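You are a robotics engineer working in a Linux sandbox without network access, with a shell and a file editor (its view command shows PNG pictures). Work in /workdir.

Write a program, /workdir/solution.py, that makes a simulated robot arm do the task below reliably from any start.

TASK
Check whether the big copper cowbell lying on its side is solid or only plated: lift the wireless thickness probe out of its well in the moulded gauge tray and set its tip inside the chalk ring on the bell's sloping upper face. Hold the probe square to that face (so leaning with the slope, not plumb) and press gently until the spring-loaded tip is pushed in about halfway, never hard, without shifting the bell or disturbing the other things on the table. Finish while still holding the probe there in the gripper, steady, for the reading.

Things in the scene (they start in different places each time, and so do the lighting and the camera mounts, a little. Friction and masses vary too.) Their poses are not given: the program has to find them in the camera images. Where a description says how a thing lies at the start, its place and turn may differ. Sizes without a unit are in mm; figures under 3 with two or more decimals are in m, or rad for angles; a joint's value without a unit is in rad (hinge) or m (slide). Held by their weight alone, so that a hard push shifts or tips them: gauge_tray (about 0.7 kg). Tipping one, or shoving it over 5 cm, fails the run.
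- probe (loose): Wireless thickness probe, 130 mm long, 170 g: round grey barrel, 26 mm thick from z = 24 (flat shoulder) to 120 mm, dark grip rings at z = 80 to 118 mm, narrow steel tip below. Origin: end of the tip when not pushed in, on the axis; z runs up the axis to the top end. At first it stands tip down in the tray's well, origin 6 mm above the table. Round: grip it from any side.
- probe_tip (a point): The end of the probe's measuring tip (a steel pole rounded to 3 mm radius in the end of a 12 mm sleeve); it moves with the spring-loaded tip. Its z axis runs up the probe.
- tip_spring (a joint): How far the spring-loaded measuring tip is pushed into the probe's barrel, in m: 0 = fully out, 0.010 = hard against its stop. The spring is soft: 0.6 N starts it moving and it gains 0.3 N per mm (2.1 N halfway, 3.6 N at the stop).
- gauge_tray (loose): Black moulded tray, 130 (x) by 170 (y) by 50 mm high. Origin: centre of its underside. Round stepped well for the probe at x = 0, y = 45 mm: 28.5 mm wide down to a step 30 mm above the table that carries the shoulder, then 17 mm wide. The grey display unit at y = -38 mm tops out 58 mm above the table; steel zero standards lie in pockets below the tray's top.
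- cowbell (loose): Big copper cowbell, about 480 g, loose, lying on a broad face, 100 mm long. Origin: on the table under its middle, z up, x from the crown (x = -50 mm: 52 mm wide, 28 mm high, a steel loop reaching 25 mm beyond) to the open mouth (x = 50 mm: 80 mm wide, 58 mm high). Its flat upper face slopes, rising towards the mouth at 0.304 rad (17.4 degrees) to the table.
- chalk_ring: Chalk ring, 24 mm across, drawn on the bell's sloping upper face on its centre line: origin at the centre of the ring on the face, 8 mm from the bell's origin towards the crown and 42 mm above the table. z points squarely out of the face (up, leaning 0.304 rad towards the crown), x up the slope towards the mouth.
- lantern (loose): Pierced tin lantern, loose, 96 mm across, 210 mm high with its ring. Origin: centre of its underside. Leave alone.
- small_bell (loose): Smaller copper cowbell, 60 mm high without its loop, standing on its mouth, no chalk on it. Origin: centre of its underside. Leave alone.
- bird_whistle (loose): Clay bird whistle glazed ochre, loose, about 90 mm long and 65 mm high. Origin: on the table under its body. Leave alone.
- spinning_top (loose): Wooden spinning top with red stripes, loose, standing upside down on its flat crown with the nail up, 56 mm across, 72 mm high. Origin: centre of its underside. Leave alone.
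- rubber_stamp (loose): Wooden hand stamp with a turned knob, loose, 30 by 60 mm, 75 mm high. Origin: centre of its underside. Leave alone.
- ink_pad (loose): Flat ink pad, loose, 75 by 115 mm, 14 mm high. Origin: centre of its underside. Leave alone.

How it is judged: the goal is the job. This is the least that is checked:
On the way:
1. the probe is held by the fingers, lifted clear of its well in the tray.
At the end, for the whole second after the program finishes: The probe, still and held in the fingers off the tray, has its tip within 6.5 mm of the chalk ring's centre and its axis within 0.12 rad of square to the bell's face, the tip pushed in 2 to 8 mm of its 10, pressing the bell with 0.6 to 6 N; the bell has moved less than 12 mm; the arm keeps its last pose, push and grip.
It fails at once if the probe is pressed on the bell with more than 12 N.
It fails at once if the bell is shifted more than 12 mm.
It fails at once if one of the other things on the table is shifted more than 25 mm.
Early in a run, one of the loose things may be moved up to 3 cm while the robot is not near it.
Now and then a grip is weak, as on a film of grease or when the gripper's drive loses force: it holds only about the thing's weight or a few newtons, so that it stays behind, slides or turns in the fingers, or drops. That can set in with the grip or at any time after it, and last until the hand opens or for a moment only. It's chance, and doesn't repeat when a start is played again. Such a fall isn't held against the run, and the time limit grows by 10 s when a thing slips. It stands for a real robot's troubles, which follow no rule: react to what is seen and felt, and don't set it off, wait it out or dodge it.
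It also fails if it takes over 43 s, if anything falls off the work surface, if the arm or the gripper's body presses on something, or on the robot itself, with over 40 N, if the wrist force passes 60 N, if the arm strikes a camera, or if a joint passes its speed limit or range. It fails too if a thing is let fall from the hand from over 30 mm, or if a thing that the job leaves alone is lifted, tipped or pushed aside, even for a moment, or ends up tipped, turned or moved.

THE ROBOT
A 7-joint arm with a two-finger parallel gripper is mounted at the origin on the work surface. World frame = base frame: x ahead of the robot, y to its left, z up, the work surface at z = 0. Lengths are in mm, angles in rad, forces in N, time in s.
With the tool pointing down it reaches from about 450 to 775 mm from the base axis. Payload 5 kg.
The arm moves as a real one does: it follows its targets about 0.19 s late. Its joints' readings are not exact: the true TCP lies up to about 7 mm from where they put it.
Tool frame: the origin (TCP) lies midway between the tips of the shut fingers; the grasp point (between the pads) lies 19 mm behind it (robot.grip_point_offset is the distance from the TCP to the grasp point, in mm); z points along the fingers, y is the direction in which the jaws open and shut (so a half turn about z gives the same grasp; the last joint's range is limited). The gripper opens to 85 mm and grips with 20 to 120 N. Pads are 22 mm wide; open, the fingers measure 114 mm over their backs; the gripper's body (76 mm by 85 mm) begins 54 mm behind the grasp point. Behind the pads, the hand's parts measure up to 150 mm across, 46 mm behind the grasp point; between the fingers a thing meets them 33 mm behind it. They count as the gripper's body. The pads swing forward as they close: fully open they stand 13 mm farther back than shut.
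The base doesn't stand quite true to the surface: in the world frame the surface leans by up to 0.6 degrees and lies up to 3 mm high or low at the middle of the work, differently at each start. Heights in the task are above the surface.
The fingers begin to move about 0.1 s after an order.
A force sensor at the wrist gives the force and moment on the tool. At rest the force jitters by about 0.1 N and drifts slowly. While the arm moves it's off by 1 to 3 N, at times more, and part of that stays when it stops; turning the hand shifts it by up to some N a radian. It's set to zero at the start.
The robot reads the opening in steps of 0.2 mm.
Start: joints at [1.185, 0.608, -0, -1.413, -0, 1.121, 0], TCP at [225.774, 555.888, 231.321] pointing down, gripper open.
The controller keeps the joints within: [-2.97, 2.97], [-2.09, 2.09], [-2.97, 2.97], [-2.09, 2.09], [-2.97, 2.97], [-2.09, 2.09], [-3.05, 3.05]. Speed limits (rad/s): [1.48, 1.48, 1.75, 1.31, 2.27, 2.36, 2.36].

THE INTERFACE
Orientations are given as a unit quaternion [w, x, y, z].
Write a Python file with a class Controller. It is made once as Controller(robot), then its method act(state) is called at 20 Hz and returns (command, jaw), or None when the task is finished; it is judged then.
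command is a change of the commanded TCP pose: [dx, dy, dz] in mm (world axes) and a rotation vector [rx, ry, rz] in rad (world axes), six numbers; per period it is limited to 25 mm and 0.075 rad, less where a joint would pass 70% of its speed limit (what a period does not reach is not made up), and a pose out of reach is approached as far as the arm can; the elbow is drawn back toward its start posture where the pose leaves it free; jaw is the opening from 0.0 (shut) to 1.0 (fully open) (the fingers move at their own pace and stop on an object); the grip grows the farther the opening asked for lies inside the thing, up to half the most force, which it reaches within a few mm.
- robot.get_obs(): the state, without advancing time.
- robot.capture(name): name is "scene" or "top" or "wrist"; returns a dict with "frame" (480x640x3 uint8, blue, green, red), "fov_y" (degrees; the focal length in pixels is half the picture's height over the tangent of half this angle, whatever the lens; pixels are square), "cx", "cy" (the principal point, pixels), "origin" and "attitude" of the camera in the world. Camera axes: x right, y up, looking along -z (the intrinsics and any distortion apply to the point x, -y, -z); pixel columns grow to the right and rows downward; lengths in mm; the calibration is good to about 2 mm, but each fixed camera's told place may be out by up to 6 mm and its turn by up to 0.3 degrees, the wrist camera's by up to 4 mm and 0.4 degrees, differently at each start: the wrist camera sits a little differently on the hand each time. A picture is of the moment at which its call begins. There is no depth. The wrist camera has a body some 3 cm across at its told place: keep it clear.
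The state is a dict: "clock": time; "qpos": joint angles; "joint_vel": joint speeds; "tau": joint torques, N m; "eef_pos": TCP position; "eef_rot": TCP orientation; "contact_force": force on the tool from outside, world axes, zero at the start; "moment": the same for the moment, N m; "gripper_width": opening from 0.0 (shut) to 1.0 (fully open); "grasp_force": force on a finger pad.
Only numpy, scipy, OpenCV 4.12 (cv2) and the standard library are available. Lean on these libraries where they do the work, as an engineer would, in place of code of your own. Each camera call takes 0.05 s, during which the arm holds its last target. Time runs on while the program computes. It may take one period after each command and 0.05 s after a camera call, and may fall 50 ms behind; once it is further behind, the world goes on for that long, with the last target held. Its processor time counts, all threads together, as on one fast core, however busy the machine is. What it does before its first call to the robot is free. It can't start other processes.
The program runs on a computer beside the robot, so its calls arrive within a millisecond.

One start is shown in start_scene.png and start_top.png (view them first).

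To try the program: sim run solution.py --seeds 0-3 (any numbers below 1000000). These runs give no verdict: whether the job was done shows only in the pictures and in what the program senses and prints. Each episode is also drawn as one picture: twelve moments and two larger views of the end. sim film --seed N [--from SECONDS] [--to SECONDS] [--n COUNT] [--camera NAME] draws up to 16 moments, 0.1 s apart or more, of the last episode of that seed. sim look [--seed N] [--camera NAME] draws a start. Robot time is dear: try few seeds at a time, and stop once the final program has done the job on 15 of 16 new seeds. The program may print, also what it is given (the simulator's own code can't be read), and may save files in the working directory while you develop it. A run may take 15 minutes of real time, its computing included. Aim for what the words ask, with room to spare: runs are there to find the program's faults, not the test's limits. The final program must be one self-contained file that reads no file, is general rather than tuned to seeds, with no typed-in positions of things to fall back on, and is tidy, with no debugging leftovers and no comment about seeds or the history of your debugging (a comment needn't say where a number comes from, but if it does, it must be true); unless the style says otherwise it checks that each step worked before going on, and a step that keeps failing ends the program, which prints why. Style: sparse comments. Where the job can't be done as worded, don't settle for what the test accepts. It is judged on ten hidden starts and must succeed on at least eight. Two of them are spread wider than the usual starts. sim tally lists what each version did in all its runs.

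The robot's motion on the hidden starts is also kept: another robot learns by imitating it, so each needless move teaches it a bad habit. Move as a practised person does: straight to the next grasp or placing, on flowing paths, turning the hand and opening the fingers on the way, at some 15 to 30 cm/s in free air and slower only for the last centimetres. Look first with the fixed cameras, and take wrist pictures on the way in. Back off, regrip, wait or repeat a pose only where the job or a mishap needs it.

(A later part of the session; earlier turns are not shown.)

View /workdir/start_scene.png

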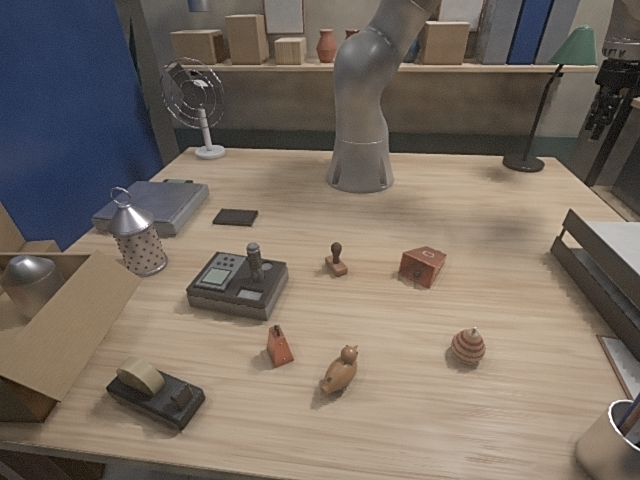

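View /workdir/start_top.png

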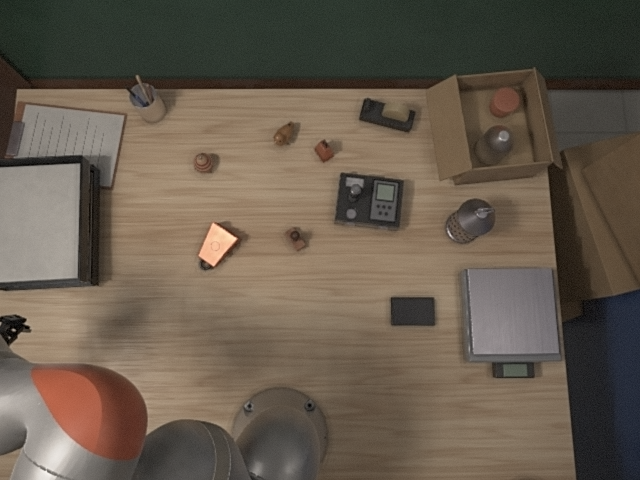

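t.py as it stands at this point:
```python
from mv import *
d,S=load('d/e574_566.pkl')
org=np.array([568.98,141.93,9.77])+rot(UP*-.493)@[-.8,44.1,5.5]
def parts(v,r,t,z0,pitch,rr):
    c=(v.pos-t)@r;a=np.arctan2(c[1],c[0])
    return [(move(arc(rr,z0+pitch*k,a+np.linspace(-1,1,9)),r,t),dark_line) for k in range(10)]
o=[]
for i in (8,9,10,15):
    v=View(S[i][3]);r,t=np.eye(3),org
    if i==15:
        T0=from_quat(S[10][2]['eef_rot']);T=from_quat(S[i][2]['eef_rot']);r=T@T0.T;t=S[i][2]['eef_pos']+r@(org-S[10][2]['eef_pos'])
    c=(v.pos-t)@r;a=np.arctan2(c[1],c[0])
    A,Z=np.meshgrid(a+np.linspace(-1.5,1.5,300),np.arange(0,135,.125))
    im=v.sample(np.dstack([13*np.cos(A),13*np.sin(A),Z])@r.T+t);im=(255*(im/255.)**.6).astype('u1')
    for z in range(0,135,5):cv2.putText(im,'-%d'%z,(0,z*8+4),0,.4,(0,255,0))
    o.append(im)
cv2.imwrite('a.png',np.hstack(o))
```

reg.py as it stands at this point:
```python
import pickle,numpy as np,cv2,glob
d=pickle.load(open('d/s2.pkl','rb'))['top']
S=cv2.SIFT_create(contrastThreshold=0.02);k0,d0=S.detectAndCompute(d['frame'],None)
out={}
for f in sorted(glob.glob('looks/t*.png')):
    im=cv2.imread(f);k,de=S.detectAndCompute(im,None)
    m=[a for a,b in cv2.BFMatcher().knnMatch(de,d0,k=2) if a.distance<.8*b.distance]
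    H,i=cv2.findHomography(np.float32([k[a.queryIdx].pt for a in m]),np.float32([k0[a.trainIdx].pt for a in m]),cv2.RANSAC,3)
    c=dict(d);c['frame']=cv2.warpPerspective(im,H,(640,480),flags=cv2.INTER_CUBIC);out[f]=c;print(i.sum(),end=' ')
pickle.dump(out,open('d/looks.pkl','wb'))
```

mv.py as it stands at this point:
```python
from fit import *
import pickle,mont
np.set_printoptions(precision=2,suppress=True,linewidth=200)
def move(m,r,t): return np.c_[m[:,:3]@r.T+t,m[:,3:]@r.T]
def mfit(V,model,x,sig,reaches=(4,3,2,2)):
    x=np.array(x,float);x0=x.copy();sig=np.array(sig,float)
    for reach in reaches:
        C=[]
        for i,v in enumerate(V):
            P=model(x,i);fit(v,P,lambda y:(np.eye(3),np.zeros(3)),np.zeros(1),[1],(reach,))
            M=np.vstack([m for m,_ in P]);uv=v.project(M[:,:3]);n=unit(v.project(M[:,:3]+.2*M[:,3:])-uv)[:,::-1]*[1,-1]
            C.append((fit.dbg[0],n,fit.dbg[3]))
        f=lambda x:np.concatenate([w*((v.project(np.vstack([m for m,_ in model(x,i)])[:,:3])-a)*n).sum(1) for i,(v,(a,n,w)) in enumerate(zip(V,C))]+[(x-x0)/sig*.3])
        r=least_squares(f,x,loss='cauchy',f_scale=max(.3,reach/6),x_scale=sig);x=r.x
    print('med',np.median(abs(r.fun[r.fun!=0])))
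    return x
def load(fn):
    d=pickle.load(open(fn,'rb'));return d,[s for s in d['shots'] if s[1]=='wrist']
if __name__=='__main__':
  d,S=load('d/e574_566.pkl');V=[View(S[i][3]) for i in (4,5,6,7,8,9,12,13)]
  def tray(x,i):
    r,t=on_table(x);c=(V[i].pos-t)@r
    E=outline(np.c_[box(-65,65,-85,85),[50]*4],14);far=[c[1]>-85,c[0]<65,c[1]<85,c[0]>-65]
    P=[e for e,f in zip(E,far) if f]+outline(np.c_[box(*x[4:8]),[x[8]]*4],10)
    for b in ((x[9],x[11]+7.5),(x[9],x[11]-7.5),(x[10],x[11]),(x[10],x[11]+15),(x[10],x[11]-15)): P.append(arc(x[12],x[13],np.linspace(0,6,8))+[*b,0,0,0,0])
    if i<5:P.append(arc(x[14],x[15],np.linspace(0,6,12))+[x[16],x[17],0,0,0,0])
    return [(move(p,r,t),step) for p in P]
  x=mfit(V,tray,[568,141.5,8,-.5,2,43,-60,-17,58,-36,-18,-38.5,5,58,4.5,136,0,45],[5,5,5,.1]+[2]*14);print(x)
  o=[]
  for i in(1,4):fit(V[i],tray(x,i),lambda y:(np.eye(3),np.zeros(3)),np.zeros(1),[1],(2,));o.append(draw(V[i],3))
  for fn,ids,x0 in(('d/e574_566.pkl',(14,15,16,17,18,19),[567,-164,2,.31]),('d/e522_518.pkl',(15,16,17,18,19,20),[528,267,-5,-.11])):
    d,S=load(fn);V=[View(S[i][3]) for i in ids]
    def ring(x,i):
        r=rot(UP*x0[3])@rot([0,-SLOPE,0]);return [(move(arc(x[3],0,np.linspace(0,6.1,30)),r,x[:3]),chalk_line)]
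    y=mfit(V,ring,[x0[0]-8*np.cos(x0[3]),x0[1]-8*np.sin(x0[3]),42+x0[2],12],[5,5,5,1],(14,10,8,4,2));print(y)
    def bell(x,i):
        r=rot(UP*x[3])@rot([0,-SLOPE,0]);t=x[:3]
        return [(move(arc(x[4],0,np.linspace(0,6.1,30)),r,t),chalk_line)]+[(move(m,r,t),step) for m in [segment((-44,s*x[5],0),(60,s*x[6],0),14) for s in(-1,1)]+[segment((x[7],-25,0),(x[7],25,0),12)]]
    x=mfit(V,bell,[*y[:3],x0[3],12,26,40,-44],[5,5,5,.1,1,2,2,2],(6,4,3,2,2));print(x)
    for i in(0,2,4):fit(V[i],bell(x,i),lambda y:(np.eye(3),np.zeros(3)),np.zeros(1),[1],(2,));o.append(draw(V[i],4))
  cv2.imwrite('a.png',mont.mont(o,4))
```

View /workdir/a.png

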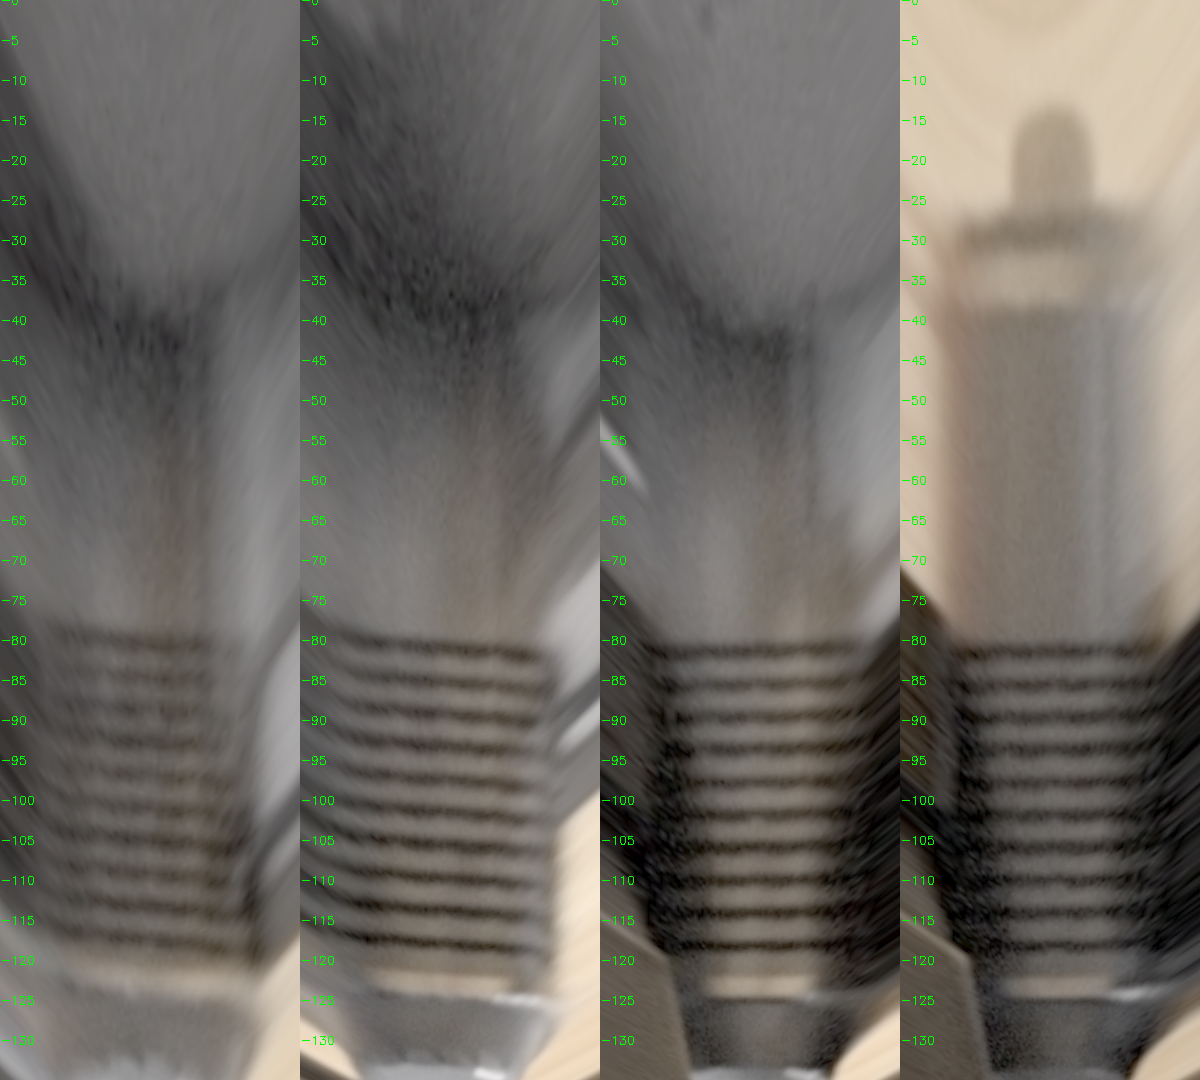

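```bash
cd /workdir; cat > t.py <<'E'
from mv import *
d,S=load('d/e574_566.pkl')
def toolview(s):
    v=View(s[3]);T=from_quat(s[2]['eef_rot']);v.pos=(v.pos-s[2]['eef_pos'])@T;v.rot=T.T@v.rot;return v
def place(x):
    r=rot([x[4],0,0])@rot([0,x[3],0])@np.diag([1.,-1,-1]);return r,x[:3]-r[:,2]*100
def model(x,v,g):
    r,t=place(x);c=(v.pos-t)@r;a=np.arctan2(c[1],c[0]);h=np.arccos(13/np.hypot(*c[:2]))
    P=[(arc(g[0],80.8+4*k,a+np.linspace(-.9,.9,7)),dark_line) for k in range(10)]
    P.append((arc(13,g[1],a+np.linspace(-.9,.9,11)),step))
    P.append((arc(13,g[2],a+np.linspace(-.9,.9,11)),step))
    for s in(-1,1):
        p=13*np.array([np.cos(a+s*h),np.sin(a+s*h)]);P.append((segment((*p,38),(*p,78),14),step))
    return [(move(m,r,t),k) for m,k in P]
org=np.array([568.98,141.93,9.77])+rot(UP*-.493)@[-.8,44.1,5.5]
T0=from_quat(S[10][2]['eef_rot']);p=(org+UP*100-S[10][2]['eef_pos'])@T0;print(p,UP@T0)
o=[]
for i in(9,10,11,12,13,14,15,16,17,18,19,20):
    v=toolview(S[i])
    x=mfit([v],lambda x,i:model(x,v,x[5:]),[*p,.304,0,13.2,38,26],[3,3,3,.03,.02,.01,3,3],(3,3,2,2));print(i,x[:3],x[3:5]*100,x[5:],place(x)[1])
    if i in(12,15,17,19):
        fit(v,model(x,v,x[5:]),lambda y:(np.eye(3),np.zeros(3)),np.zeros(1),[1],(2,));o.append(draw(v,4));print(report())
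cv2.imwrite('a.png',mont.mont(o,4))
E
python3 t.py | grep -v med
```

View /workdir/a.png

```text
[ -6.06   1.81 -20.13] [-0.3  -0.   -0.95]
9 [ -6.2    2.63 -20.99] [32.33  0.51] [13.2  36.63 27.95] [25.57  2.15 73.83]
10 [ -5.19   1.84 -23.42] [30.45  0.66] [13.2  36.88 25.44] [24.79  1.21 71.97]
11 [ -5.71   1.82 -22.4 ] [31.12 -0.01] [13.2  36.54 25.88] [24.91  1.83 72.8 ]
12 [ -7.65   1.49 -18.5 ] [34.3  -1.79] [13.2 38.7 28.1] [25.98  3.18 75.66]
[-0.05  0.    0.06 -0.06  0.16  0.1   0.06 -0.08 -0.24 -0.2  -0.02 -0.17  0.11 -0.27]
13 [ -5.43   1.84 -22.94] [30.89  0.23] [13.2  37.98 27.16] [24.97  1.62 72.33]
14 [ -7.17   1.4  -19.49] [33.6   0.55] [13.2  38.49 27.3 ] [25.81  0.88 74.91]
15 [ -9.61   0.97 -14.6 ] [37.48 -0.51] [13.2  39.81 29.55] [27.    1.44 78.45]
[-0.1  -0.17  0.07  0.34  0.1  -0.   -0.09  0.21 -0.11 -0.45 -0.    0.04  0.05 -0.35]
16 [-11.66   0.54 -10.52] [40.34 -1.23] [13.2  40.42 30.07] [27.59  1.67 81.44]
17 [-12.78   0.36  -8.15] [43.58 -1.81] [13.2  41.67 31.92] [29.43  2.01 82.49]
[-0.08 -0.1   0.02  0.32  0.27  0.19 -0.21  0.02 -0.32 -0.69 -0.02 -0.12  0.11 -0.56]
18 [-11.87   0.41  -9.9 ] [42.21 -1.6 ] [13.2  41.42 31.53] [29.1   1.87 81.32]
19 [-11.79   0.47 -10.1 ] [41.85 -2.11] [13.2  41.37 31.37] [28.85  2.39 81.25]
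[-0.07 -0.12 -0.07  0.25  0.25  0.3   0.13 -0.08 -0.44 -0.7   0.07 -0.    0.1  -0.48]
20 [ -6.84   1.62 -20.31] [32.73 -0.8 ] [13.2  38.82 25.67] [25.31  2.38 74.38]
```

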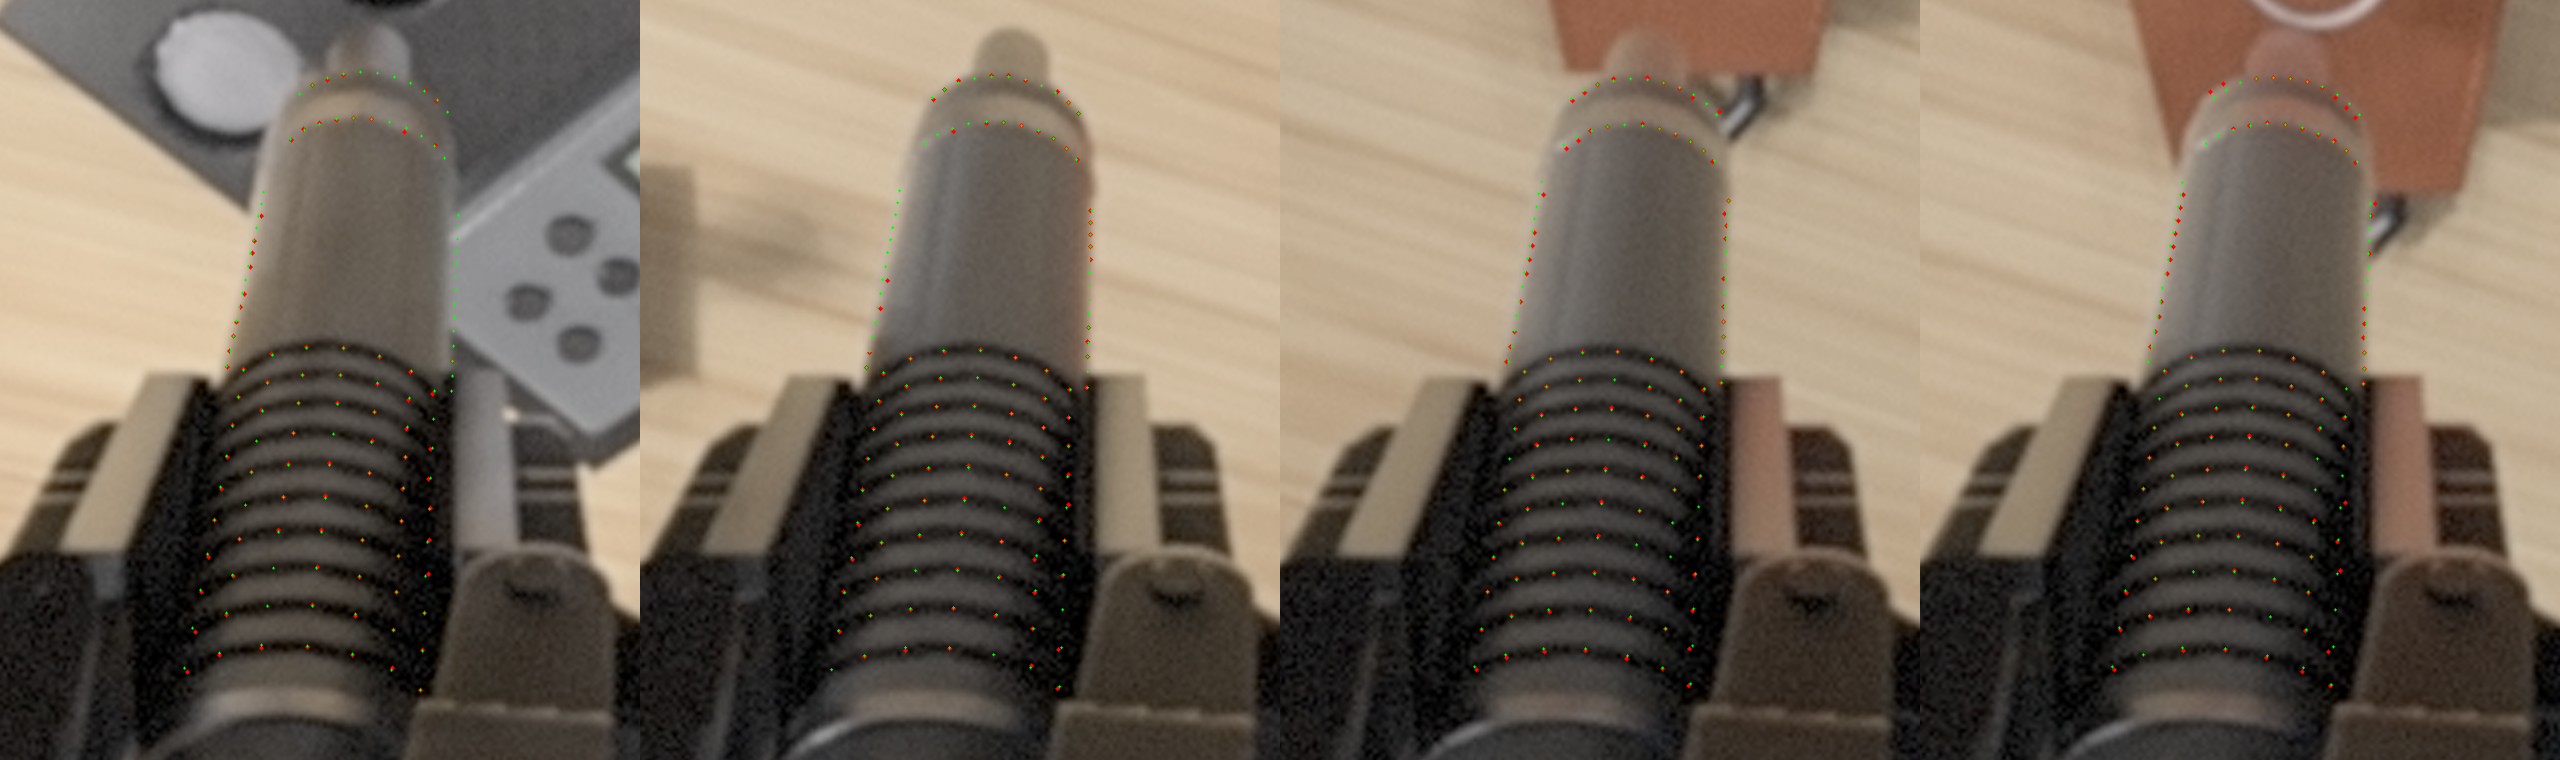

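```bash
cd /workdir; cat > solution.py <<'E'
"""Take the thickness probe from its tray and hold it, half pressed, square on the cowbell's chalk ring."""
from collections import deque

import cv2
import numpy as np
from scipy.optimize import least_squares
from scipy.spatial.transform import Rotation

cv2.setNumThreads(1)

UP = np.array([0.0, 0.0, 1.0])
DOWNWARD = np.diag([1.0, -1.0, -1.0])
PERIOD, LAG = 0.05, 0.19
CRUISE = 280.0
WORKSPACE = (300, -430), (800, 430)

SLOPE = 0.304
RING = np.array([-8.0, 0.0, 42.0])
WELL = np.array([0.0, 45.0, 6.0])
SCREEN = np.array([22.5, -38.1, 58.0])
GRIP_RINGS = 80.8 + 4.0 * np.arange(10)
GRIP_AT = 105.0
PRELOAD, SPRING_RATE, HALFWAY = 0.6, 0.3, 5.0
CARRY_HEIGHT = 105.0
JAW_OPEN, JAW_SHUT = 0.72, 0.1


class Failed(Exception):
    """The job cannot go on."""


class Slipped(Exception):
    """The probe is no longer held well enough."""


# ---------------------------------------------------------------- geometry

def rot(vector):
    return cv2.Rodrigues(np.asarray(vector, float))[0]


def rotvec(matrix):
    return Rotation.from_matrix(matrix).as_rotvec()


def from_quat(q):
    return Rotation.from_quat(np.roll(q, -1)).as_matrix()


def unit(v):
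    return v / np.maximum(np.linalg.norm(v, axis=-1, keepdims=True), 1e-9)


def wrap(angle):
    return (angle + np.pi) % (2 * np.pi) - np.pi


def attitude(pose):
    """A hand pose is (x, y, z, tilt about x, tilt about y, yaw); without tilt it points down."""
    return rot([pose[3], pose[4], 0]) @ rot(UP * pose[5]) @ DOWNWARD


def hand_pose(r, p):
    axis = np.cross(UP, -r[:, 2])
    tilt = unit(axis) * np.arctan2(np.linalg.norm(axis), -r[2, 2])
    level = rot(-tilt) @ r
    azimuth = np.arctan2(p[1], p[0])
    return np.r_[p, tilt[:2], azimuth + wrap(np.arctan2(level[1, 0], level[0, 0]) - azimuth)]


def on_table(x):
    return rot(UP * x[3]), x[:3]


def well_of(tray):
    return tray[:3] + rot(UP * tray[3]) @ WELL


def face_of(ring):
    return rot(UP * ring[3]) @ rot([0, -SLOPE, 0]), ring[:3]


def in_hand(hold):
    """Probe frame in the tool frame; hold is (x, y, z of its point GRIP_AT, pitch, roll)."""
    r = rot([hold[4], 0, 0]) @ rot([0, hold[3], 0]) @ DOWNWARD
    return r, hold[:3] - GRIP_AT * r[:, 2]


def hand_for(hold, frame, tip):
    """Hand pose that gives the held probe this orientation and tip position."""
    r, t = in_hand(hold)
    tool = frame @ r.T
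    return hand_pose(tool, tip - tool @ t)


def strain(pose):
    """How far a pose takes elbow and wrist beyond their comfortable range, in rad."""
    r = attitude(pose)
    wrist = pose[:3] - 299.4 * r[:, 2] - 360.0 * UP
    bend = (wrist @ wrist - 420.0**2 - 400.0**2) / (2 * 420.0 * 400.0)
    elbow = np.arccos(np.clip(bend, -1, 1))
    forearm = np.arctan2(np.hypot(*wrist[:2]), wrist[2]) + np.arctan2(420 * np.sin(elbow), 400 + 420 * np.cos(elbow))
    w = (rot(UP * np.arctan2(wrist[1], wrist[0])) @ rot([0, forearm, 0])).T @ r
    pitch, spin = np.arccos(np.clip(w[2, 2], -1, 1)), np.arctan2(-w[2, 1], w[2, 0])
    excess = [elbow - 1.98, 3 * (bend - 0.85), pitch - 1.93, 0.35 - pitch, abs(spin) - 2.75]
    return np.maximum(excess, 0).sum()


# ---------------------------------------------------------------- vision

class View:
    def __init__(self, shot):
        self.img = shot["frame"]
        self.f = self.img.shape[0] / 2 / np.tan(np.radians(shot["fov_y"]) / 2)
        self.c = np.array([shot["cx"], shot["cy"]])
        self.pos = np.array(shot["origin"], float)
        self.rot = from_quat(shot["attitude"]) @ np.diag([1.0, -1.0, -1.0])

    def relative_to(self, r, p):
        other = object.__new__(View)
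        other.__dict__.update(self.__dict__, pos=(self.pos - p) @ r, rot=r.T @ self.rot)
        return other

    def project(self, pts):
        p = (pts - self.pos) @ self.rot
        return p[..., :2] / np.maximum(p[..., 2:], 1.0) * self.f + self.c

    def sees(self, pts, border=5):
        uv = self.project(pts)
        return ((uv > border) & (uv < np.array(self.img.shape[1::-1]) - border)).all(-1)

    def colours(self, uv):
        out = cv2.remap(self.img, uv.astype(np.float32), None, cv2.INTER_LINEAR, borderMode=cv2.BORDER_REPLICATE)
        return out.astype(np.float32)

    def sample(self, pts):
        return self.colours(self.project(pts))

    def at_height(self, point, z):
        return self.pos + (point - self.pos) * (z - self.pos[2]) / (point[2] - self.pos[2])


def box(x0, x1, y0, y1):
    return np.array([(x0, y0), (x1, y0), (x1, y1), (x0, y1)], float)


def disc(radius):
    a = np.linspace(0, 2 * np.pi, 32, endpoint=False)
    return radius * np.c_[np.cos(a), np.sin(a)]


def table_colour(plan):
    return np.median(plan[::2, ::2].reshape(-1, 3), axis=0)


def blackness(plan):
    p, table = plan + 8, table_colour(plan) + 8
    warmth = np.log(p[..., 2] / p[..., 0]) / np.log(table[2] / table[0])
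    return np.clip(1 - warmth, 0, 0.7) + 2 * np.clip(0.8 - p[..., 1] / table[1], 0, 0.6)


def copperness(plan):
    p, table = plan + 8, table_colour(plan) + 8
    red = np.log(p[..., 2] / p[..., 1] * table[1] / table[2]) / 0.2
    glare = (p[..., 2] / table[2] - 1.15) / 0.25
    return np.clip(np.maximum(red, glare), 0, 1)


def greenness(plan):
    return np.clip((plan[..., 1] - np.maximum(plan[..., 0], plan[..., 2])) / (0.05 * plan[..., 1] + 2), 0, 1)


def chalkiness(plan):
    return (plan[..., 0] - 1.2 * plan[..., 2]) / 60


# A look is (convex patches with their values, colour measure, half size of the template).
TRAY_LOOK = [(box(-65, 65, -85, 85), 1.0), (box(-52, 52, -72, -4), 0.6)], blackness, 120
SCREEN_LOOK = [(box(-20.5, 20.5, -21.4, 21.4), 1.0)], greenness, 36
BELL_LOOK = [(np.array([(-52, -26), (52, -40), (52, 40), (-52, 26)]), 1.0)], copperness, 76
RING_LOOK = [(disc(13.0), 1.0), (disc(10.4), 0.0)], chalkiness, 16


def search(view, look, lo, hi, z, yaws, cell):
    """Match a look over a level plane; returns the correlation and (x, y, z, yaw)."""
    patches, measure, half = look
    lo, hi = np.array(lo, float) - half, np.array(hi, float) + half
    x, y = np.meshgrid(np.arange(lo[0], hi[0], cell), np.arange(lo[1], hi[1], cell))
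    image = measure(view.sample(np.dstack([x, y, np.full_like(x, z)]))).astype(np.float32)
    n = int(half / cell)
    size = (2 * n + 1,) * 2
    variance = (cv2.blur(image**2, size) - cv2.blur(image, size) ** 2)[n:-n, n:-n]
    norm = np.sqrt(variance + 0.005) * size[0] ** 2
    best = -1.0, None
    for yaw in yaws:
        t = np.zeros(size, np.float32)
        for patch, value in patches:
            corners = patch @ rot(UP * yaw)[:2, :2].T / cell + n
            cv2.fillConvexPoly(t, np.round(corners * 16).astype(np.int32), value, cv2.LINE_8, 4)
        _, score, _, at = cv2.minMaxLoc(cv2.matchTemplate(image, (t - t.mean()) / t.std(), cv2.TM_CCORR) / norm)
        if score > best[0]:
            best = score, np.r_[lo + (np.array(at) + n) * cell, z, yaw]
    return best


def segment(a, b, n):
    """Model points along an edge, each row a position and a tangent."""
    a, b = np.array(a, float), np.array(b, float)
    return np.hstack([a + np.linspace(0.1, 0.9, n)[:, None] * (b - a), np.tile(unit(b - a), (n, 1))])


def arc(centre, radius, angles):
    c, s, zero = np.cos(angles), np.sin(angles), np.zeros_like(angles)
    return np.hstack([centre + radius * np.c_[c, s, zero], np.c_[-s, c, zero]])


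def outline(corners, z, n):
    return [segment((*a, z), (*b, z), n) for a, b in zip(corners, np.roll(corners, -1, 0))]


def edge(profile):
    return np.linalg.norm(np.roll(profile, -2, 1) - np.roll(profile, 2, 1), axis=2)


def ridge(values):
    return values - (np.roll(values, -5, 1) + np.roll(values, 5, 1)) / 2


def dark_line(profile):
    return -ridge(profile.sum(2))


def chalk_line(profile):
    return 60 * ridge(chalkiness(profile))


def fit(view, parts, place, x, sigma, reaches):
    """Pull model outlines onto the picture; returns the pose and the share of each part that matched.

    parts are (model points, feature response); place(x) gives the model's rotation and origin.
    """
    model = np.vstack([points for points, _ in parts])
    ends = np.cumsum([0] + [len(points) for points, _ in parts])
    prior, sigma = np.array(x, float), np.array(sigma, float)

    def pixels(x, ahead=0.0):
        r, t = place(x)
        return view.project((model[:, :3] + ahead * model[:, 3:]) @ r.T + t)

    def misfit(x):
        return ((pixels(x) - uv) * normal).sum(1) - shift

    def residual(x):
        e = misfit(x) / max(0.5, reach / 4)
        return np.r_[weight * np.sign(e) * np.sqrt(np.log1p(e**2)), (x - prior) / sigma]

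    for reach in reaches:
        uv = pixels(x)
        along = unit(pixels(x, 0.2) - uv)
        normal = along[:, ::-1] * [1, -1]
        offsets = np.arange(-reach - 3, reach + 3.1, 0.5)
        grid = uv[:, None] + offsets[:, None] * normal[:, None]
        profile = sum(view.colours(grid + k * along[:, None]) for k in (-1, 0, 1)) / 3
        response = np.vstack([kind(profile[a:b]) for (_, kind), a, b in zip(parts, ends, ends[1:])])
        k = 6 + np.argmax((response * (1 - 0.4 * (offsets / reach) ** 2))[:, 6:-6], axis=1)
        below, top, above = (response[np.arange(len(k)), k + d] for d in (-1, 0, 1))
        shift = offsets[k] + 0.25 * np.clip((above - below) / np.maximum(2 * top - below - above, 1e-3), -2, 2)
        inside = ((uv > 4) & (uv < np.array(view.img.shape[1::-1]) - 5)).all(1)
        weight = np.clip((top - 4) / 12, 0, 1) * inside * (top >= 0.9 * np.maximum(below, above))
        x = least_squares(residual, x, x_scale=sigma, method="lm", max_nfev=60, ftol=1e-3).x
    matched = (np.abs(misfit(x)) < 1.0) & (weight > 0.3)
    return x, np.array([matched[a:b].mean() for a, b in zip(ends, ends[1:])])


def mount_error(view):
    """Offset of the wrist camera from its told place, from the fully open pads (view in the tool frame)."""
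    parts = []
    for y in (-PAD_Y, PAD_Y):
        parts.append((segment((PAD_X + 11, y, PAD_Z), (PAD_X - 11, y, PAD_Z), 12), edge))
        parts.append((segment((PAD_X - 11, y, PAD_Z), (PAD_X - 11, y, PAD_Z - 24), 12), edge))
    shift, matched = fit(view, parts, lambda x: (np.eye(3), x), np.zeros(3), [3, 3, 3], (14, 8, 4, 2))
    return -shift if matched.min() > 0.5 else np.zeros(3)


PAD_X, PAD_Y, PAD_Z = -1.5, 42.5, -17.0


def survey_tray(view):
    score, tray = search(view, TRAY_LOOK, *WORKSPACE, 48.0, np.radians(np.arange(-180, 180, 5)), 4.0)
    if score < 0.55:
        return None
    tray[2] = 0.0
    patch = SCREEN + np.c_[box(-10, 10, -10, 10), np.zeros(4)][None]
    either = [tray, np.r_[tray[:3], wrap(tray[3] + np.pi)]]
    return max(either, key=lambda t: greenness(view.sample(patch @ rot(UP * t[3]).T + t[:3])).mean())


def survey_bell(view):
    score, bell = search(view, BELL_LOOK, *WORKSPACE, 43.0, np.radians(np.arange(-180, 180, 6)), 3.0)
    if score < 0.6:
        return None
    return np.r_[rot(UP * bell[3]) @ RING + [*bell[:2], 0], bell[3]]


def refine_tray(view, tray, reaches):
    eye = view.relative_to(*on_table(tray)).pos
    rims = outline(box(-64.2, 64.2, -84.1, 84.1), 50, 12)
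    against_table = [eye[1] > -85, eye[0] < 65, eye[1] < 85, eye[0] > -65]
    keys = [(-35.7, -7.5), (-35.7, 7.5), (-17.7, -15), (-17.7, 0), (-17.7, 15)]
    parts = [np.vstack(outline(SCREEN[:2] + SCREEN_LOOK[0][0][0], 57.5, 9)),
             np.vstack([arc((x, SCREEN[1] + y, 57), 4.9, np.linspace(0, 5.5, 8)) for x, y in keys]),
             np.vstack([rim for rim, seen in zip(rims, against_table) if seen])]
    tray, matched = fit(view, [(p, edge) for p in parts], on_table, tray, [8, 8, 6, 0.1], reaches)
    return tray if matched[0] > 0.5 and matched[1:].sum() > 0.8 else None


def find_tray(view, tray):
    r, t = on_table(tray)
    screen = r @ SCREEN + t
    yaws = tray[3] + np.radians(np.arange(-40, 41, 4))
    score, screen = search(view, SCREEN_LOOK, screen[:2] - 70, screen[:2] + 70, screen[2], yaws, 1.5)
    if score < 0.6:
        return None
    return refine_tray(view, np.r_[screen[:3] - rot(UP * screen[3]) @ SCREEN, screen[3]], (7, 4, 2, 2))


BELL_SIDES = [segment((-44, s * 26.2, 0), (56, s * 40.0, 0), 16) for s in (-1, 1)]
BELL_PARTS = [(arc((0, 0, 0), 12.0, np.linspace(0, 6.1, 32)), chalk_line),
              (segment((-47.8, -25, 0), (-47.8, 25, 0), 12), edge)] + [(side, edge) for side in BELL_SIDES]


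def refine_ring(view, ring, reaches):
    ring, (chalk, crown, left, right) = fit(view, BELL_PARTS, face_of, ring, [8, 8, 5, 0.1], reaches)
    by_chalk = chalk > 0.45 and min(left, right) > 0.25 and left + right > 0.9
    return ring if by_chalk or (min(left, right) > 0.7 and crown > 0.6) else None


def find_ring(view, ring):
    r, t = face_of(ring)
    score, spot = search(view.relative_to(r, t), RING_LOOK, (-50, -50), (50, 50), 0.0, [0.0], 0.7)
    if score < 0.35:
        yaws = ring[3] + np.radians(np.arange(-30, 31, 5))
        _, bell = search(view, BELL_LOOK, t[:2] - 50, t[:2] + 50, t[2], yaws, 2.0)
        return refine_ring(view, bell - np.r_[8 * np.cos(bell[3]), 8 * np.sin(bell[3]), 0, 0], (9, 6, 3, 2))
    centre = view.at_height(r @ spot[:3] + t, t[2])
    sides = np.vstack(BELL_SIDES)[:, :3]
    straddle = np.stack([sides * [1, 0.9, 1], sides * [1, 1.1, 1]])

    def contrast(guess):
        inner, outer = view.sample(straddle @ face_of(guess)[0].T + centre)
        return np.sqrt(np.abs(chalkiness(inner) - chalkiness(outer))).sum()

    guesses = [np.r_[centre, ring[3] + turn] for turn in np.arange(-0.6, 0.61, 0.04)]
    return refine_ring(view, max(guesses, key=contrast), (6, 4, 2, 2))


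def refine_hold(view, hold, sigma):
    """Pose of the probe in the fingers, from its grip rings and steel collar (view in the tool frame)."""
    eye = view.relative_to(*in_hand(hold)).pos
    facing = np.arctan2(eye[1], eye[0])
    parts = [(arc(UP * z, 13.2, facing + np.linspace(-0.9, 0.9, 7)), dark_line) for z in GRIP_RINGS]
    parts += [(arc(UP * z, 13.0, facing + np.linspace(-1.0, 1.0, 16)), edge) for z in (37.8, 27.0)]
    hold, matched = fit(view, parts, in_hand, hold, sigma, (3, 2))
    return hold, matched[:10].mean(), matched[10:].mean()


def scan_hold(view, hold):
    """Poses the probe may have slid or turned to, best first, by the stripe pattern of its grip rings."""
    step = 0.4
    z = np.arange(70, 121, step)
    pattern = sum(np.cos(np.pi / 2 * (z - ring)) * (np.abs(z - ring) <= 2) for ring in GRIP_RINGS).astype(np.float32)
    slides = np.arange(-12, 40, step)
    heights = z[0] - slides[-1] + step * np.arange(len(z) + len(slides) - 1)
    pivot = hold[:3] - in_hand(hold)[0][:, 2] * ((hold[:3] + 19 * UP) @ in_hand(hold)[0][:, 2])
    found = []
    for turn in np.arange(-0.48, 0.49, 0.04):
        guess = np.r_[pivot, hold[3] + turn, hold[4]]
        r, t = in_hand(guess)
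        eye = (view.pos - t) @ r
        a, h = np.meshgrid(np.arctan2(eye[1], eye[0]) + np.linspace(-0.6, 0.6, 7), heights)
        strip = np.log(view.sample(np.dstack([13.2 * np.cos(a), 13.2 * np.sin(a), h]) @ r.T + t).mean((1, 2)) + 10)
        strip = (cv2.blur(strip[:, None], (1, 11)) - strip[:, None]).astype(np.float32)
        score = cv2.matchTemplate(strip, pattern[:, None], cv2.TM_CCOEFF_NORMED)[::-1, 0]
        k = np.argmax(score)
        found.append((score[k], np.r_[pivot - slides[k] * r[:, 2], guess[3:]]))
    return sorted(found, key=lambda f: -f[0])


# ---------------------------------------------------------------- motion

class Motion:
    """Hand path made of overlapping smooth strokes."""

    def __init__(self, pose):
        self.pose, self.goal = pose.copy(), pose.copy()
        self.strokes = []
        self.time = 0.0

    def add(self, change, duration, delay=0.0):
        self.strokes.append((change, self.time + delay, duration))
        self.goal = self.goal + change

    def to(self, pose, speed, least=0.35, delay=0.0):
        change = pose - self.goal
        duration = max(least, self.duration(change, speed))
        self.add(change, duration, delay)
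        return duration

    def stop(self):
        speed = (self.at(self.time + PERIOD) - self.pose) / PERIOD
        self.strokes, self.goal = [], self.pose.copy()
        self.add(0.15 * speed, 0.6, -0.3)
        self.goal -= 0.075 * speed

    @staticmethod
    def duration(change, speed):
        cruise = max(np.linalg.norm(change[:3]) / speed, np.linalg.norm(change[3:]) / 0.9)
        return cruise + min(cruise, 0.55)

    def at(self, time):
        pose = self.goal.copy()
        for change, start, duration in self.strokes:
            ramp = min(duration / 2, 0.55)

            def travelled(t):
                t = max(t, 0.0)
                return t - ramp / 2 if t > ramp else (t - ramp / np.pi * np.sin(np.pi * t / ramp)) / 2

            done = travelled(time - start) - travelled(time - start - duration + ramp)
            pose -= change * (1 - done / (duration - ramp))
        return pose

    def advance(self, dt):
        step = self.at(self.time + dt) - self.pose
        self.time += dt / max(1.0, np.linalg.norm(step[:3]) / 20, np.linalg.norm(step[3:]) / 0.06)
        self.pose = self.at(self.time)
        self.strokes = [s for s in self.strokes if s[1] + s[2] > self.time]

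    def time_left(self):
        return max([start + duration - self.time for _, start, duration in self.strokes], default=0.0)


def shift(v):
    return np.r_[v, 0.0, 0.0, 0.0]


# ---------------------------------------------------------------- the job

class Controller:
    def __init__(self, robot):
        self.robot = robot
        self.jaw = 1.0
        self.mount = np.zeros(3)
        self.last_picture = -1.0
        self.job = self.run()

    def act(self, state):
        self.sense(state)
        try:
            return next(self.job, None)
        except Failed as reason:
            print(f"Stopped: {reason}")
            return None

    def sense(self, state):
        self.state = state
        self.now = state["clock"]
        self.tcp = np.array(state["eef_pos"], float)
        self.tool = from_quat(state["eef_rot"])
        self.force = np.array(state["contact_force"], float)
        self.width = 85.0 * state["gripper_width"]

    def tick(self):
        """One control period along the planned motion."""
        now = self.robot.get_obs()["clock"]
        self.motion.advance(np.clip(now - self.trail[-1][0], PERIOD, 2 * PERIOD))
        pose = self.motion.pose
        command = np.r_[pose[:3] - self.sent[:3], rotvec(attitude(pose) @ attitude(self.sent).T)]
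        self.trail.append((now, pose))
        self.sent = pose
        yield command + self.make_up(), self.jaw

    def make_up(self):
        """Part of any motion that the arm's limits have swallowed, judged while it moves slowly."""
        times, poses = map(np.array, zip(*self.trail))
        due = np.array([np.interp(self.now - LAG, times, column) for column in poses.T])
        error = np.r_[due[:3] - self.tcp, rotvec(attitude(due) @ self.tool.T)]
        span = np.ptp(poses, axis=0)
        late = np.linalg.norm(error[:3]) > 0.8 + 0.2 * np.linalg.norm(span[:3]) + 20 * np.linalg.norm(span[3:])
        askew = np.linalg.norm(error[3:]) > 0.008 + 0.2 * np.linalg.norm(span[3:]) + 2e-4 * np.linalg.norm(span[:3])
        return 0.12 * error * (late or askew)

    def wait(self, seconds):
        until = self.now + seconds
        while self.now < until - 1e-3:
            yield from self.tick()

    def finish_motion(self, settle=LAG):
        while self.motion.strokes:
            yield from self.tick()
        yield from self.wait(settle)

    def picture(self):
        """Wrist picture, as seen in the world and in the tool frame."""
        self.sense(self.robot.get_obs())
        view = View(self.robot.capture("wrist"))
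        view.pos += self.tool @ self.mount
        self.last_picture = self.now
        return view, view.relative_to(self.tool, self.tcp)

    def picture_due(self, interval=0.2):
        return self.now - self.last_picture > interval - 0.01

    def traverse(self, goal, delay=0.0):
        """Cross to a pose on a path that bows just enough to keep clear of the base."""
        start = self.motion.goal
        duration = self.motion.to(goal, CRUISE, 0.6, delay)
        middle = (start[:2] + goal[:2]) / 2
        bow = min(480.0, np.hypot(*start[:2]), np.hypot(*goal[:2])) - np.hypot(*middle)
        if bow > 5:
            out = shift([*unit(middle) * bow, 0])
            self.motion.add(out, duration / 2, delay)
            self.motion.add(-out, duration / 2, delay + duration / 2)
        return duration

    def run(self):
        pose = hand_pose(self.tool, self.tcp)
        self.motion, self.sent = Motion(pose), pose
        self.trail = deque([(self.now, pose)], maxlen=12)
        self.mount = mount_error(self.picture()[1])
        self.survey()
        for _ in range(4):
            try:
                yield from self.take_from_well()
                yield from self.measure()
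                return
            except Slipped as what:
                print(f"Slip at {self.now:.1f} s: {what}")
                yield from self.wait(1.5)
                raise Failed("slip")
        raise Failed("the probe keeps slipping")

    def survey(self):
        for _ in range(3):
            view = View(self.robot.capture("top"))
            self.tray, self.ring = survey_tray(view), survey_bell(view)
            if self.tray is not None and self.ring is not None:
                return
        raise Failed("the top camera does not show both the tray and the bell")

    def plan_roll(self, hold):
        """Turn about the probe's axis that suits the arm best at the bell, and its cost."""
        face, centre = face_of(self.ring)

        def cost(roll):
            poses = [hand_for(hold, face @ rot(UP * roll), centre + gap * face[:, 2]) for gap in (-5, 60)]
            return 20 * max(map(strain, poses)) + 0.3 * abs(roll)

        return min((cost(roll), roll) for roll in (0.0, -0.5, 0.5, -1.0, 1.0, -1.5, 1.5))

    def plan_grasp(self):
        """Pitch of the probe in the fingers and heading of the hand, such that well and bell are both in reach."""
        well = well_of(self.tray)
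        azimuth = np.arctan2(well[1], well[0])
        options = []
        for pitch in (SLOPE, 0.22, 0.4, 0.14, 0.5):
            hold = np.array([0, 0, -self.robot.grip_point_offset - 1.0, pitch, 0])
            at_bell = self.plan_roll(hold)[0] + 2 * abs(pitch - SLOPE)
            for turn in (0.0, -0.5, 0.5, -1.0, 1.0, -1.4, 1.4):
                poses = [hand_for(hold, rot(UP * (azimuth + turn)), well + UP * lift) for lift in (0, 100)]
                options.append((at_bell + 20 * max(map(strain, poses)) + 0.3 * abs(turn), hold, azimuth + turn))
            if min(cost for cost, _, _ in options) == 0:
                break
        return min(options, key=lambda option: option[0])[1:]

    def take_from_well(self):
        self.hold, heading = self.plan_grasp()
        upright = rot(UP * heading)

        def grasp(above):
            return hand_for(self.hold, upright, well_of(self.tray) + UP * above)

        hover = 62.0
        level = grasp(hover)
        level[2] = max(level[2], self.motion.goal[2] - 35)
        duration = self.traverse(level)
        self.motion.to(grasp(hover), 130, 0.8, max(0.0, duration - 0.75))
        sightings, deadline = 0, self.now + duration + 3.0
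        while True:
            aside = np.linalg.norm((self.motion.goal[:3] - self.tcp)[:2])
            if sightings >= 2 and aside < 14:
                break
            if self.now > deadline:
                raise Failed("the wrist camera does not find the tray")
            if aside < 150 and self.picture_due():
                self.jaw = JAW_OPEN
                if self.see_tray(self.picture()[0], sightings):
                    sightings += 1
                    self.motion.to(grasp(hover), 120, 0.4)
            yield from self.tick()
        self.motion.to(grasp(0), 120, 0.9)
        rest = self.force
        while self.motion.time_left() > 0 or np.linalg.norm(self.motion.goal[:3] - self.tcp) > 3:
            if self.motion.time_left() > 0.45 and self.picture_due() and self.see_tray(self.picture()[0], True):
                self.motion.to(grasp(0), 120, 0.35)
            if np.linalg.norm(self.force - rest) > 15 or self.now > deadline + 3:
                raise Failed("the hand cannot get down around the probe")
            yield from self.tick()
        yield from self.grip()
        self.motion.add(shift(UP * (CARRY_HEIGHT - WELL[2])), 0.95)
        while self.tip()[2] < self.tray[2] + 40:
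            self.watch_probe()
            yield from self.tick()

    def see_tray(self, view, tracked):
        tray = refine_tray(view, self.tray, (5, 3, 2)) if tracked else None
        tray = find_tray(view, self.tray) if tray is None else tray
        if tray is not None:
            self.tray = tray
        return tray is not None

    def see_ring(self, view, tracked):
        ring = refine_ring(view, self.ring, (5, 3, 2)) if tracked else None
        ring = find_ring(view, self.ring) if ring is None else ring
        if ring is not None:
            self.ring = ring
        return ring is not None

    def grip(self):
        self.jaw = JAW_SHUT
        until, before = self.now + 1.2, np.inf
        while self.now < until and not (self.width < 32 and before - self.width < 0.5):
            before = self.width
            yield from self.tick()
        if not 20 < self.width < 32:
            raise Slipped("the fingers did not close on the barrel")
        self.hold, rings, _ = refine_hold(self.picture()[1], self.hold, [1.0, 1.0, 1.0, 0.008, 0.005])
        self.first_hold = self.hold
        if rings < 0.6:
            raise Slipped("the probe does not sit in the fingers as planned")

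    def tip(self):
        return self.tcp + self.tool @ in_hand(self.hold)[1]

    def watch_probe(self, interval=0.2):
        """Check that the probe is still held and follow its pose; returns the wrist view if one was taken."""
        if self.width < 18:
            raise Slipped("the probe has left the fingers")
        if not self.picture_due(interval):
            return None
        view, local = self.picture()
        seen, rings, collar = refine_hold(local, self.hold, [0.3, 0.3, 0.3, 0.003, 0.003])
        self.note("hold", seen, rings, collar, scan_hold(local, self.hold)[0])
        if rings > 0.6:
            self.hold = seen
        return view

    def note(self, *a):
        pass

    def press_pose(self, gap):
        face, centre = face_of(self.ring)
        return hand_for(self.hold, face @ rot(UP * self.roll), centre + gap * face[:, 2])

    def tip_on_face(self):
        face, centre = face_of(self.ring)
        return (self.tip() - centre) @ face

    def measure(self):
        self.roll = self.plan_roll(self.hold)[1]
        gap = 62.0
        duration = self.traverse(self.press_pose(gap))
        sightings, deadline = 0, self.now + duration + 4.0
        while gap > 7 or self.motion.time_left() > 0:
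            aside = np.linalg.norm(self.tip_on_face()[:2])
            view = self.watch_probe(0.2 if aside < 130 else 0.35)
            if view is not None and aside < 130 and self.see_ring(view, sightings):
                sightings += 1
                if gap > 7 or self.motion.time_left() > 0.4:
                    self.motion.to(self.press_pose(gap), 120, 0.35)
            if gap > 7 and sightings >= 2 and aside < 35:
                gap = 7.0
                self.motion.to(self.press_pose(gap), 110, 1.0)
            if self.now > deadline:
                raise Failed("the wrist camera does not find the chalk ring")
            yield from self.tick()
        yield from self.press()

    def press(self):
        normal = face_of(self.ring)[0][:, 2]
        yield from self.wait(0.15)
        self.motion.add(shift(-18 * normal), 18 / 12 + 0.55)
        trace = []
        while True:
            trace.append((self.tcp @ normal, self.force @ normal))
            height, push = np.array(trace).T
            zero = np.median(push[:-2][:12]) if len(push) > 6 else push.mean()
            if push[-2:].mean() - zero > PRELOAD + 0.2 and len(push) > 6:
                break
            if not self.motion.strokes:
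                raise Failed("the tip does not meet the bell")
            yield from self.tick()
        depth = (push[-2:].mean() - zero - PRELOAD) / SPRING_RATE
        surface = height[-2:].mean() + min(depth, 1.2)
        self.motion.stop()
        self.motion.add(shift(normal * (surface - HALFWAY - self.motion.goal[:3] @ normal)), 0.3)
        for _ in range(4):
            yield from self.finish_motion(0.25)
            pushes = []
            for _ in range(6):
                pushes.append(self.force @ normal - zero)
                yield from self.tick()
            depth = (np.mean(pushes) - PRELOAD) / SPRING_RATE
            if abs(depth - HALFWAY) < 1.0:
                break
            self.motion.add(shift(normal * np.clip(depth - HALFWAY, -2.5, 2.5)), 0.35)
        self.see_ring(self.watch_probe(0), True)
        print("depth", depth, surface - self.tcp @ normal, self.tip_on_face())
E
cat > hook.py <<'E'

import pickle as _pk
np.set_printoptions(precision=2,suppress=True,linewidth=200)
_Base=Controller
class _R:
    def __init__(s,r): s.r=r;s.shots=[];s.grip_point_offset=r.grip_point_offset
    def get_obs(s): return s.r.get_obs()
    def capture(s,n):
        st=s.r.get_obs();c=s.r.capture(n);s.shots.append(('x',n,st,c));return c
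class Controller(_Base):
    def __init__(s,r):
        super().__init__(_R(r));s.log=[];s.notes=[];s.cmds=[]
    def note(s,*a): s.notes.append((s.now,)+a)
    def see_tray(s,v,t):
        ok=super().see_tray(v,t);s.note('tray',ok,s.tray);return ok
    def see_ring(s,v,t):
        ok=super().see_ring(v,t);s.note('ring',ok,s.ring);return ok
    def act(s,st):
        s.log.append(st)
        try: out=super().act(st)
        except Exception:
            import traceback;print(traceback.format_exc());out=None
        s.cmds.append(out)
        if out is None:
            o=[c for _,n,_,c in s.robot.shots if n=='top'][0]['origin']
            name='/workdir/d/r%d_%d_%d.pkl'%(o[0]*10,-o[1]*10,st['clock']*10)
            g=np.array([l['grasp_force'] for l in s.log]);k=np.argmax(g>0)
            print(name,'mount',s.mount,'min grip %.1f'%g[k+3:].min() if len(g)>k+3 else '')
            _pk.dump(dict(log=s.log,shots=s.robot.shots,notes=s.notes,cmds=s.cmds,mount=s.mount),open(name,'wb'))
        return out
E
cat > notes.py <<'E'
import pickle,sys,numpy as np
np.set_printoptions(precision=2,suppress=True,linewidth=200)
d=pickle.load(open(sys.argv[1],'rb'))
for n in d['notes']:print('%.2f'%n[0],*[('%.2f'%a if isinstance(a,float) else a) for a in n[1:]])
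if len(sys.argv)>2:
  L=d['log']
  for a,s,c in zip(L,L[1:],d['cmds'][1:]):
    if float(sys.argv[2])<=s['clock']<=float(sys.argv[3]):print('%.2f'%s['clock'],s['eef_pos'],'%4.0f'%(np.linalg.norm(s['eef_pos']-a['eef_pos'])/(s['clock']-a['clock'])),s['contact_force'],'%.1f %.1f'%(s['gripper_width']*85,s['grasp_force']),c and c[0][:3])
E
cat > t.py <<'E'
from solution import *
import pickle,time,glob
np.set_printoptions(precision=2,suppress=True,linewidth=200)
for k in range(3):
    d=pickle.load(open('d/s%d.pkl'%k,'rb'));print(mount_error(View(d['wrist']).relative_to(from_quat(d['st']['eef_rot']),d['st']['eef_pos'])))
for k,c in pickle.load(open('d/looks.pkl','rb')).items():
    a,b=survey_tray(View(c)),survey_bell(View(c))
    if a is None or b is None or abs(a[3])>.6 or abs(b[3])>.7:print(k,a,b)
for fn,ids,ids2 in (('d/e574_566.pkl',range(3,15),range(14,21)),('d/e522_518.pkl',range(4,15),range(15,21))):
  d=pickle.load(open(fn,'rb'));S=[s for s in d['shots'] if s[1]=='wrist'];top=View(d['shots'][0][3]);a,b=survey_tray(top),survey_bell(top);print(a,b)
  for i in ids:t=time.time();print(i,find_tray(View(S[i][3]),a+[20,-20,0,.2]),'%.3f'%(time.time()-t))
  for i in ids2:t=time.time();print(i,find_ring(View(S[i][3]),b+[20,-20,0,.2]),'%.3f'%(time.time()-t))
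d=pickle.load(open('d/e574_566.pkl','rb'));S=[s for s in d['shots'] if s[1]=='wrist']
for s in S[10:]:
    v=View(s[3]).relative_to(from_quat(s[2]['eef_rot']),s[2]['eef_pos']);h=np.array([-7.5,1.8,-25,.304,0]);t=time.time()
    print(refine_hold(v,h,[3,3,3,.1,.005]),scan_hold(v,h)[0],time.time()-t)
E
python3 t.py
```

```text
[ 0.15 -1.29 -2.44]
[-1.04  1.98 -1.02]
[-0.24 -1.89 -0.4 ]
looks/t119.png [520.   194.     0.    -0.35] [ 554.05 -254.65   42.     -0.73]
looks/t139.png None None
looks/t143.png None None
[572.   142.     0.    -0.44] [ 558.39 -163.47   42.      0.31]
3 None 0.012
4 [567.73 140.05   9.58  -0.51] 0.029
5 [567.41 140.79   9.08  -0.49] 0.039
6 [567.47 141.47   9.19  -0.49] 0.043
7 [567.64 141.45   9.62  -0.49] 0.034
8 [567.58 141.23   9.56  -0.49] 0.031
9 None 0.045
10 None 0.047
11 [567.73 141.09  10.    -0.49] 0.038
12 [567.54 141.21   9.45  -0.49] 0.035
13 [567.84 141.17   9.39  -0.49] 0.038
14 [571.61 141.04  13.01  -0.5 ] 0.044
14 None 0.059
15 [ 559.88 -165.07   53.73    0.3 ] 0.032
16 [ 558.59 -166.77   47.22    0.3 ] 0.031
17 [ 558.95 -166.93   47.94    0.31] 0.030
18 [ 560.93 -166.21   50.22    0.31] 0.031
19 None 0.040
20 None 0.042
[ 524.   -266.      0.      0.44] [510.04 271.84  42.    -0.1 ]
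4 None 0.012
5 None 0.015
6 None 0.047
7 None 0.052
8 None 0.042
9 None 0.045
10 None 0.051
11 None 0.051
12 None 0.035
13 None 0.056
14 None 0.015
15 [526.32 266.43  47.94  -0.15] 0.037
16 [524.08 267.21  49.98  -0.14] 0.032
17 [523.63 267.6   48.98  -0.15] 0.035
18 [523.78 267.62  48.86  -0.15] 0.032
19 [523.9  267.67  48.66  -0.15] 0.042
20 [523.98 267.82  47.99  -0.15] 0.034
(array([ -7.92,   1.64, -25.9 ,   0.32,   0.  ]), np.float64(0.9857142857142858), np.float64(0.3125)) (np.float32(0.8917653), array([ -7.87,   1.8 , -26.17,   0.3 ,   0.  ])) 0.06296443939208984
(array([ -8.78,   1.5 , -24.23,   0.34,  -0.  ]), np.float64(0.9857142857142858), np.float64(0.84375)) (np.float32(0.88832337), array([ -7.87,   1.8 , -26.17,   0.3 ,   0.  ])) 0.05726742744445801
(array([ -7.42,   1.78, -26.85,   0.31,   0.  ]), np.float64(0.9571428571428571), np.float64(0.78125)) (np.float32(0.8932494), array([ -7.87,   1.8 , -26.17,   0.3 ,   0.  ])) 0.05276012420654297
(array([ -7.57,   1.73, -26.55,   0.32,   0.  ]), np.float64(0.9571428571428571), np.float64(0.75)) (np.float32(0.89018434), array([ -7.87,   1.8 , -26.17,   0.3 ,   0.  ])) 0.05274367332458496
(array([ -8.37,   1.52, -25.09,   0.33,   0.01]), np.float64(0.9857142857142858), np.float64(0.90625)) (np.float32(0.915901), array([ -7.87,   1.8 , -26.17,   0.3 ,   0.  ])) 0.05959343910217285
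(array([ -7.69,   1.73, -26.4 ,   0.31,   0.  ]), np.float64(0.9714285714285715), np.float64(0.8125)) (np.float32(0.9242709), array([ -7.87,   1.8 , -26.17,   0.3 ,   0.  ])) 0.05680251121520996
(array([ -7.63,   1.77, -26.52,   0.31,   0.  ]), np.float64(0.9857142857142858), np.float64(0.8125)) (np.float32(0.9138423), array([ -7.87,   1.8 , -26.17,   0.3 ,   0.  ])) 0.05045771598815918
(array([ -7.53,   1.74, -26.74,   0.31,  -0.  ]), np.float64(0.9285714285714286), np.float64(0.75)) (np.float32(0.9182292), array([ -7.87,   1.8 , -26.17,   0.3 ,   0.  ])) 0.05745816230773926
(array([ -7.58,   1.65, -26.62,   0.32,   0.  ]), np.float64(0.9714285714285715), np.float64(0.8125)) (np.float32(0.9144504), array([ -7.87,   1.8 , -26.17,   0.3 ,   0.  ])) 0.06881237030029297
(array([ -7.49,   1.72, -26.76,   0.31,   0.  ]), np.float64(0.9857142857142858), np.float64(0.75)) (np.float32(0.91777295), array([ -7.87,   1.8 , -26.17,   0.3 ,   0.  ])) 0.0607297420501709
(array([ -7.49,   1.73, -26.86,   0.31,  -0.  ]), np.float64(0.9571428571428571), np.float64(0.46875)) (np.float32(0.9191164), array([ -7.87,   1.8 , -26.17,   0.3 ,   0.  ])) 0.05992293357849121
```

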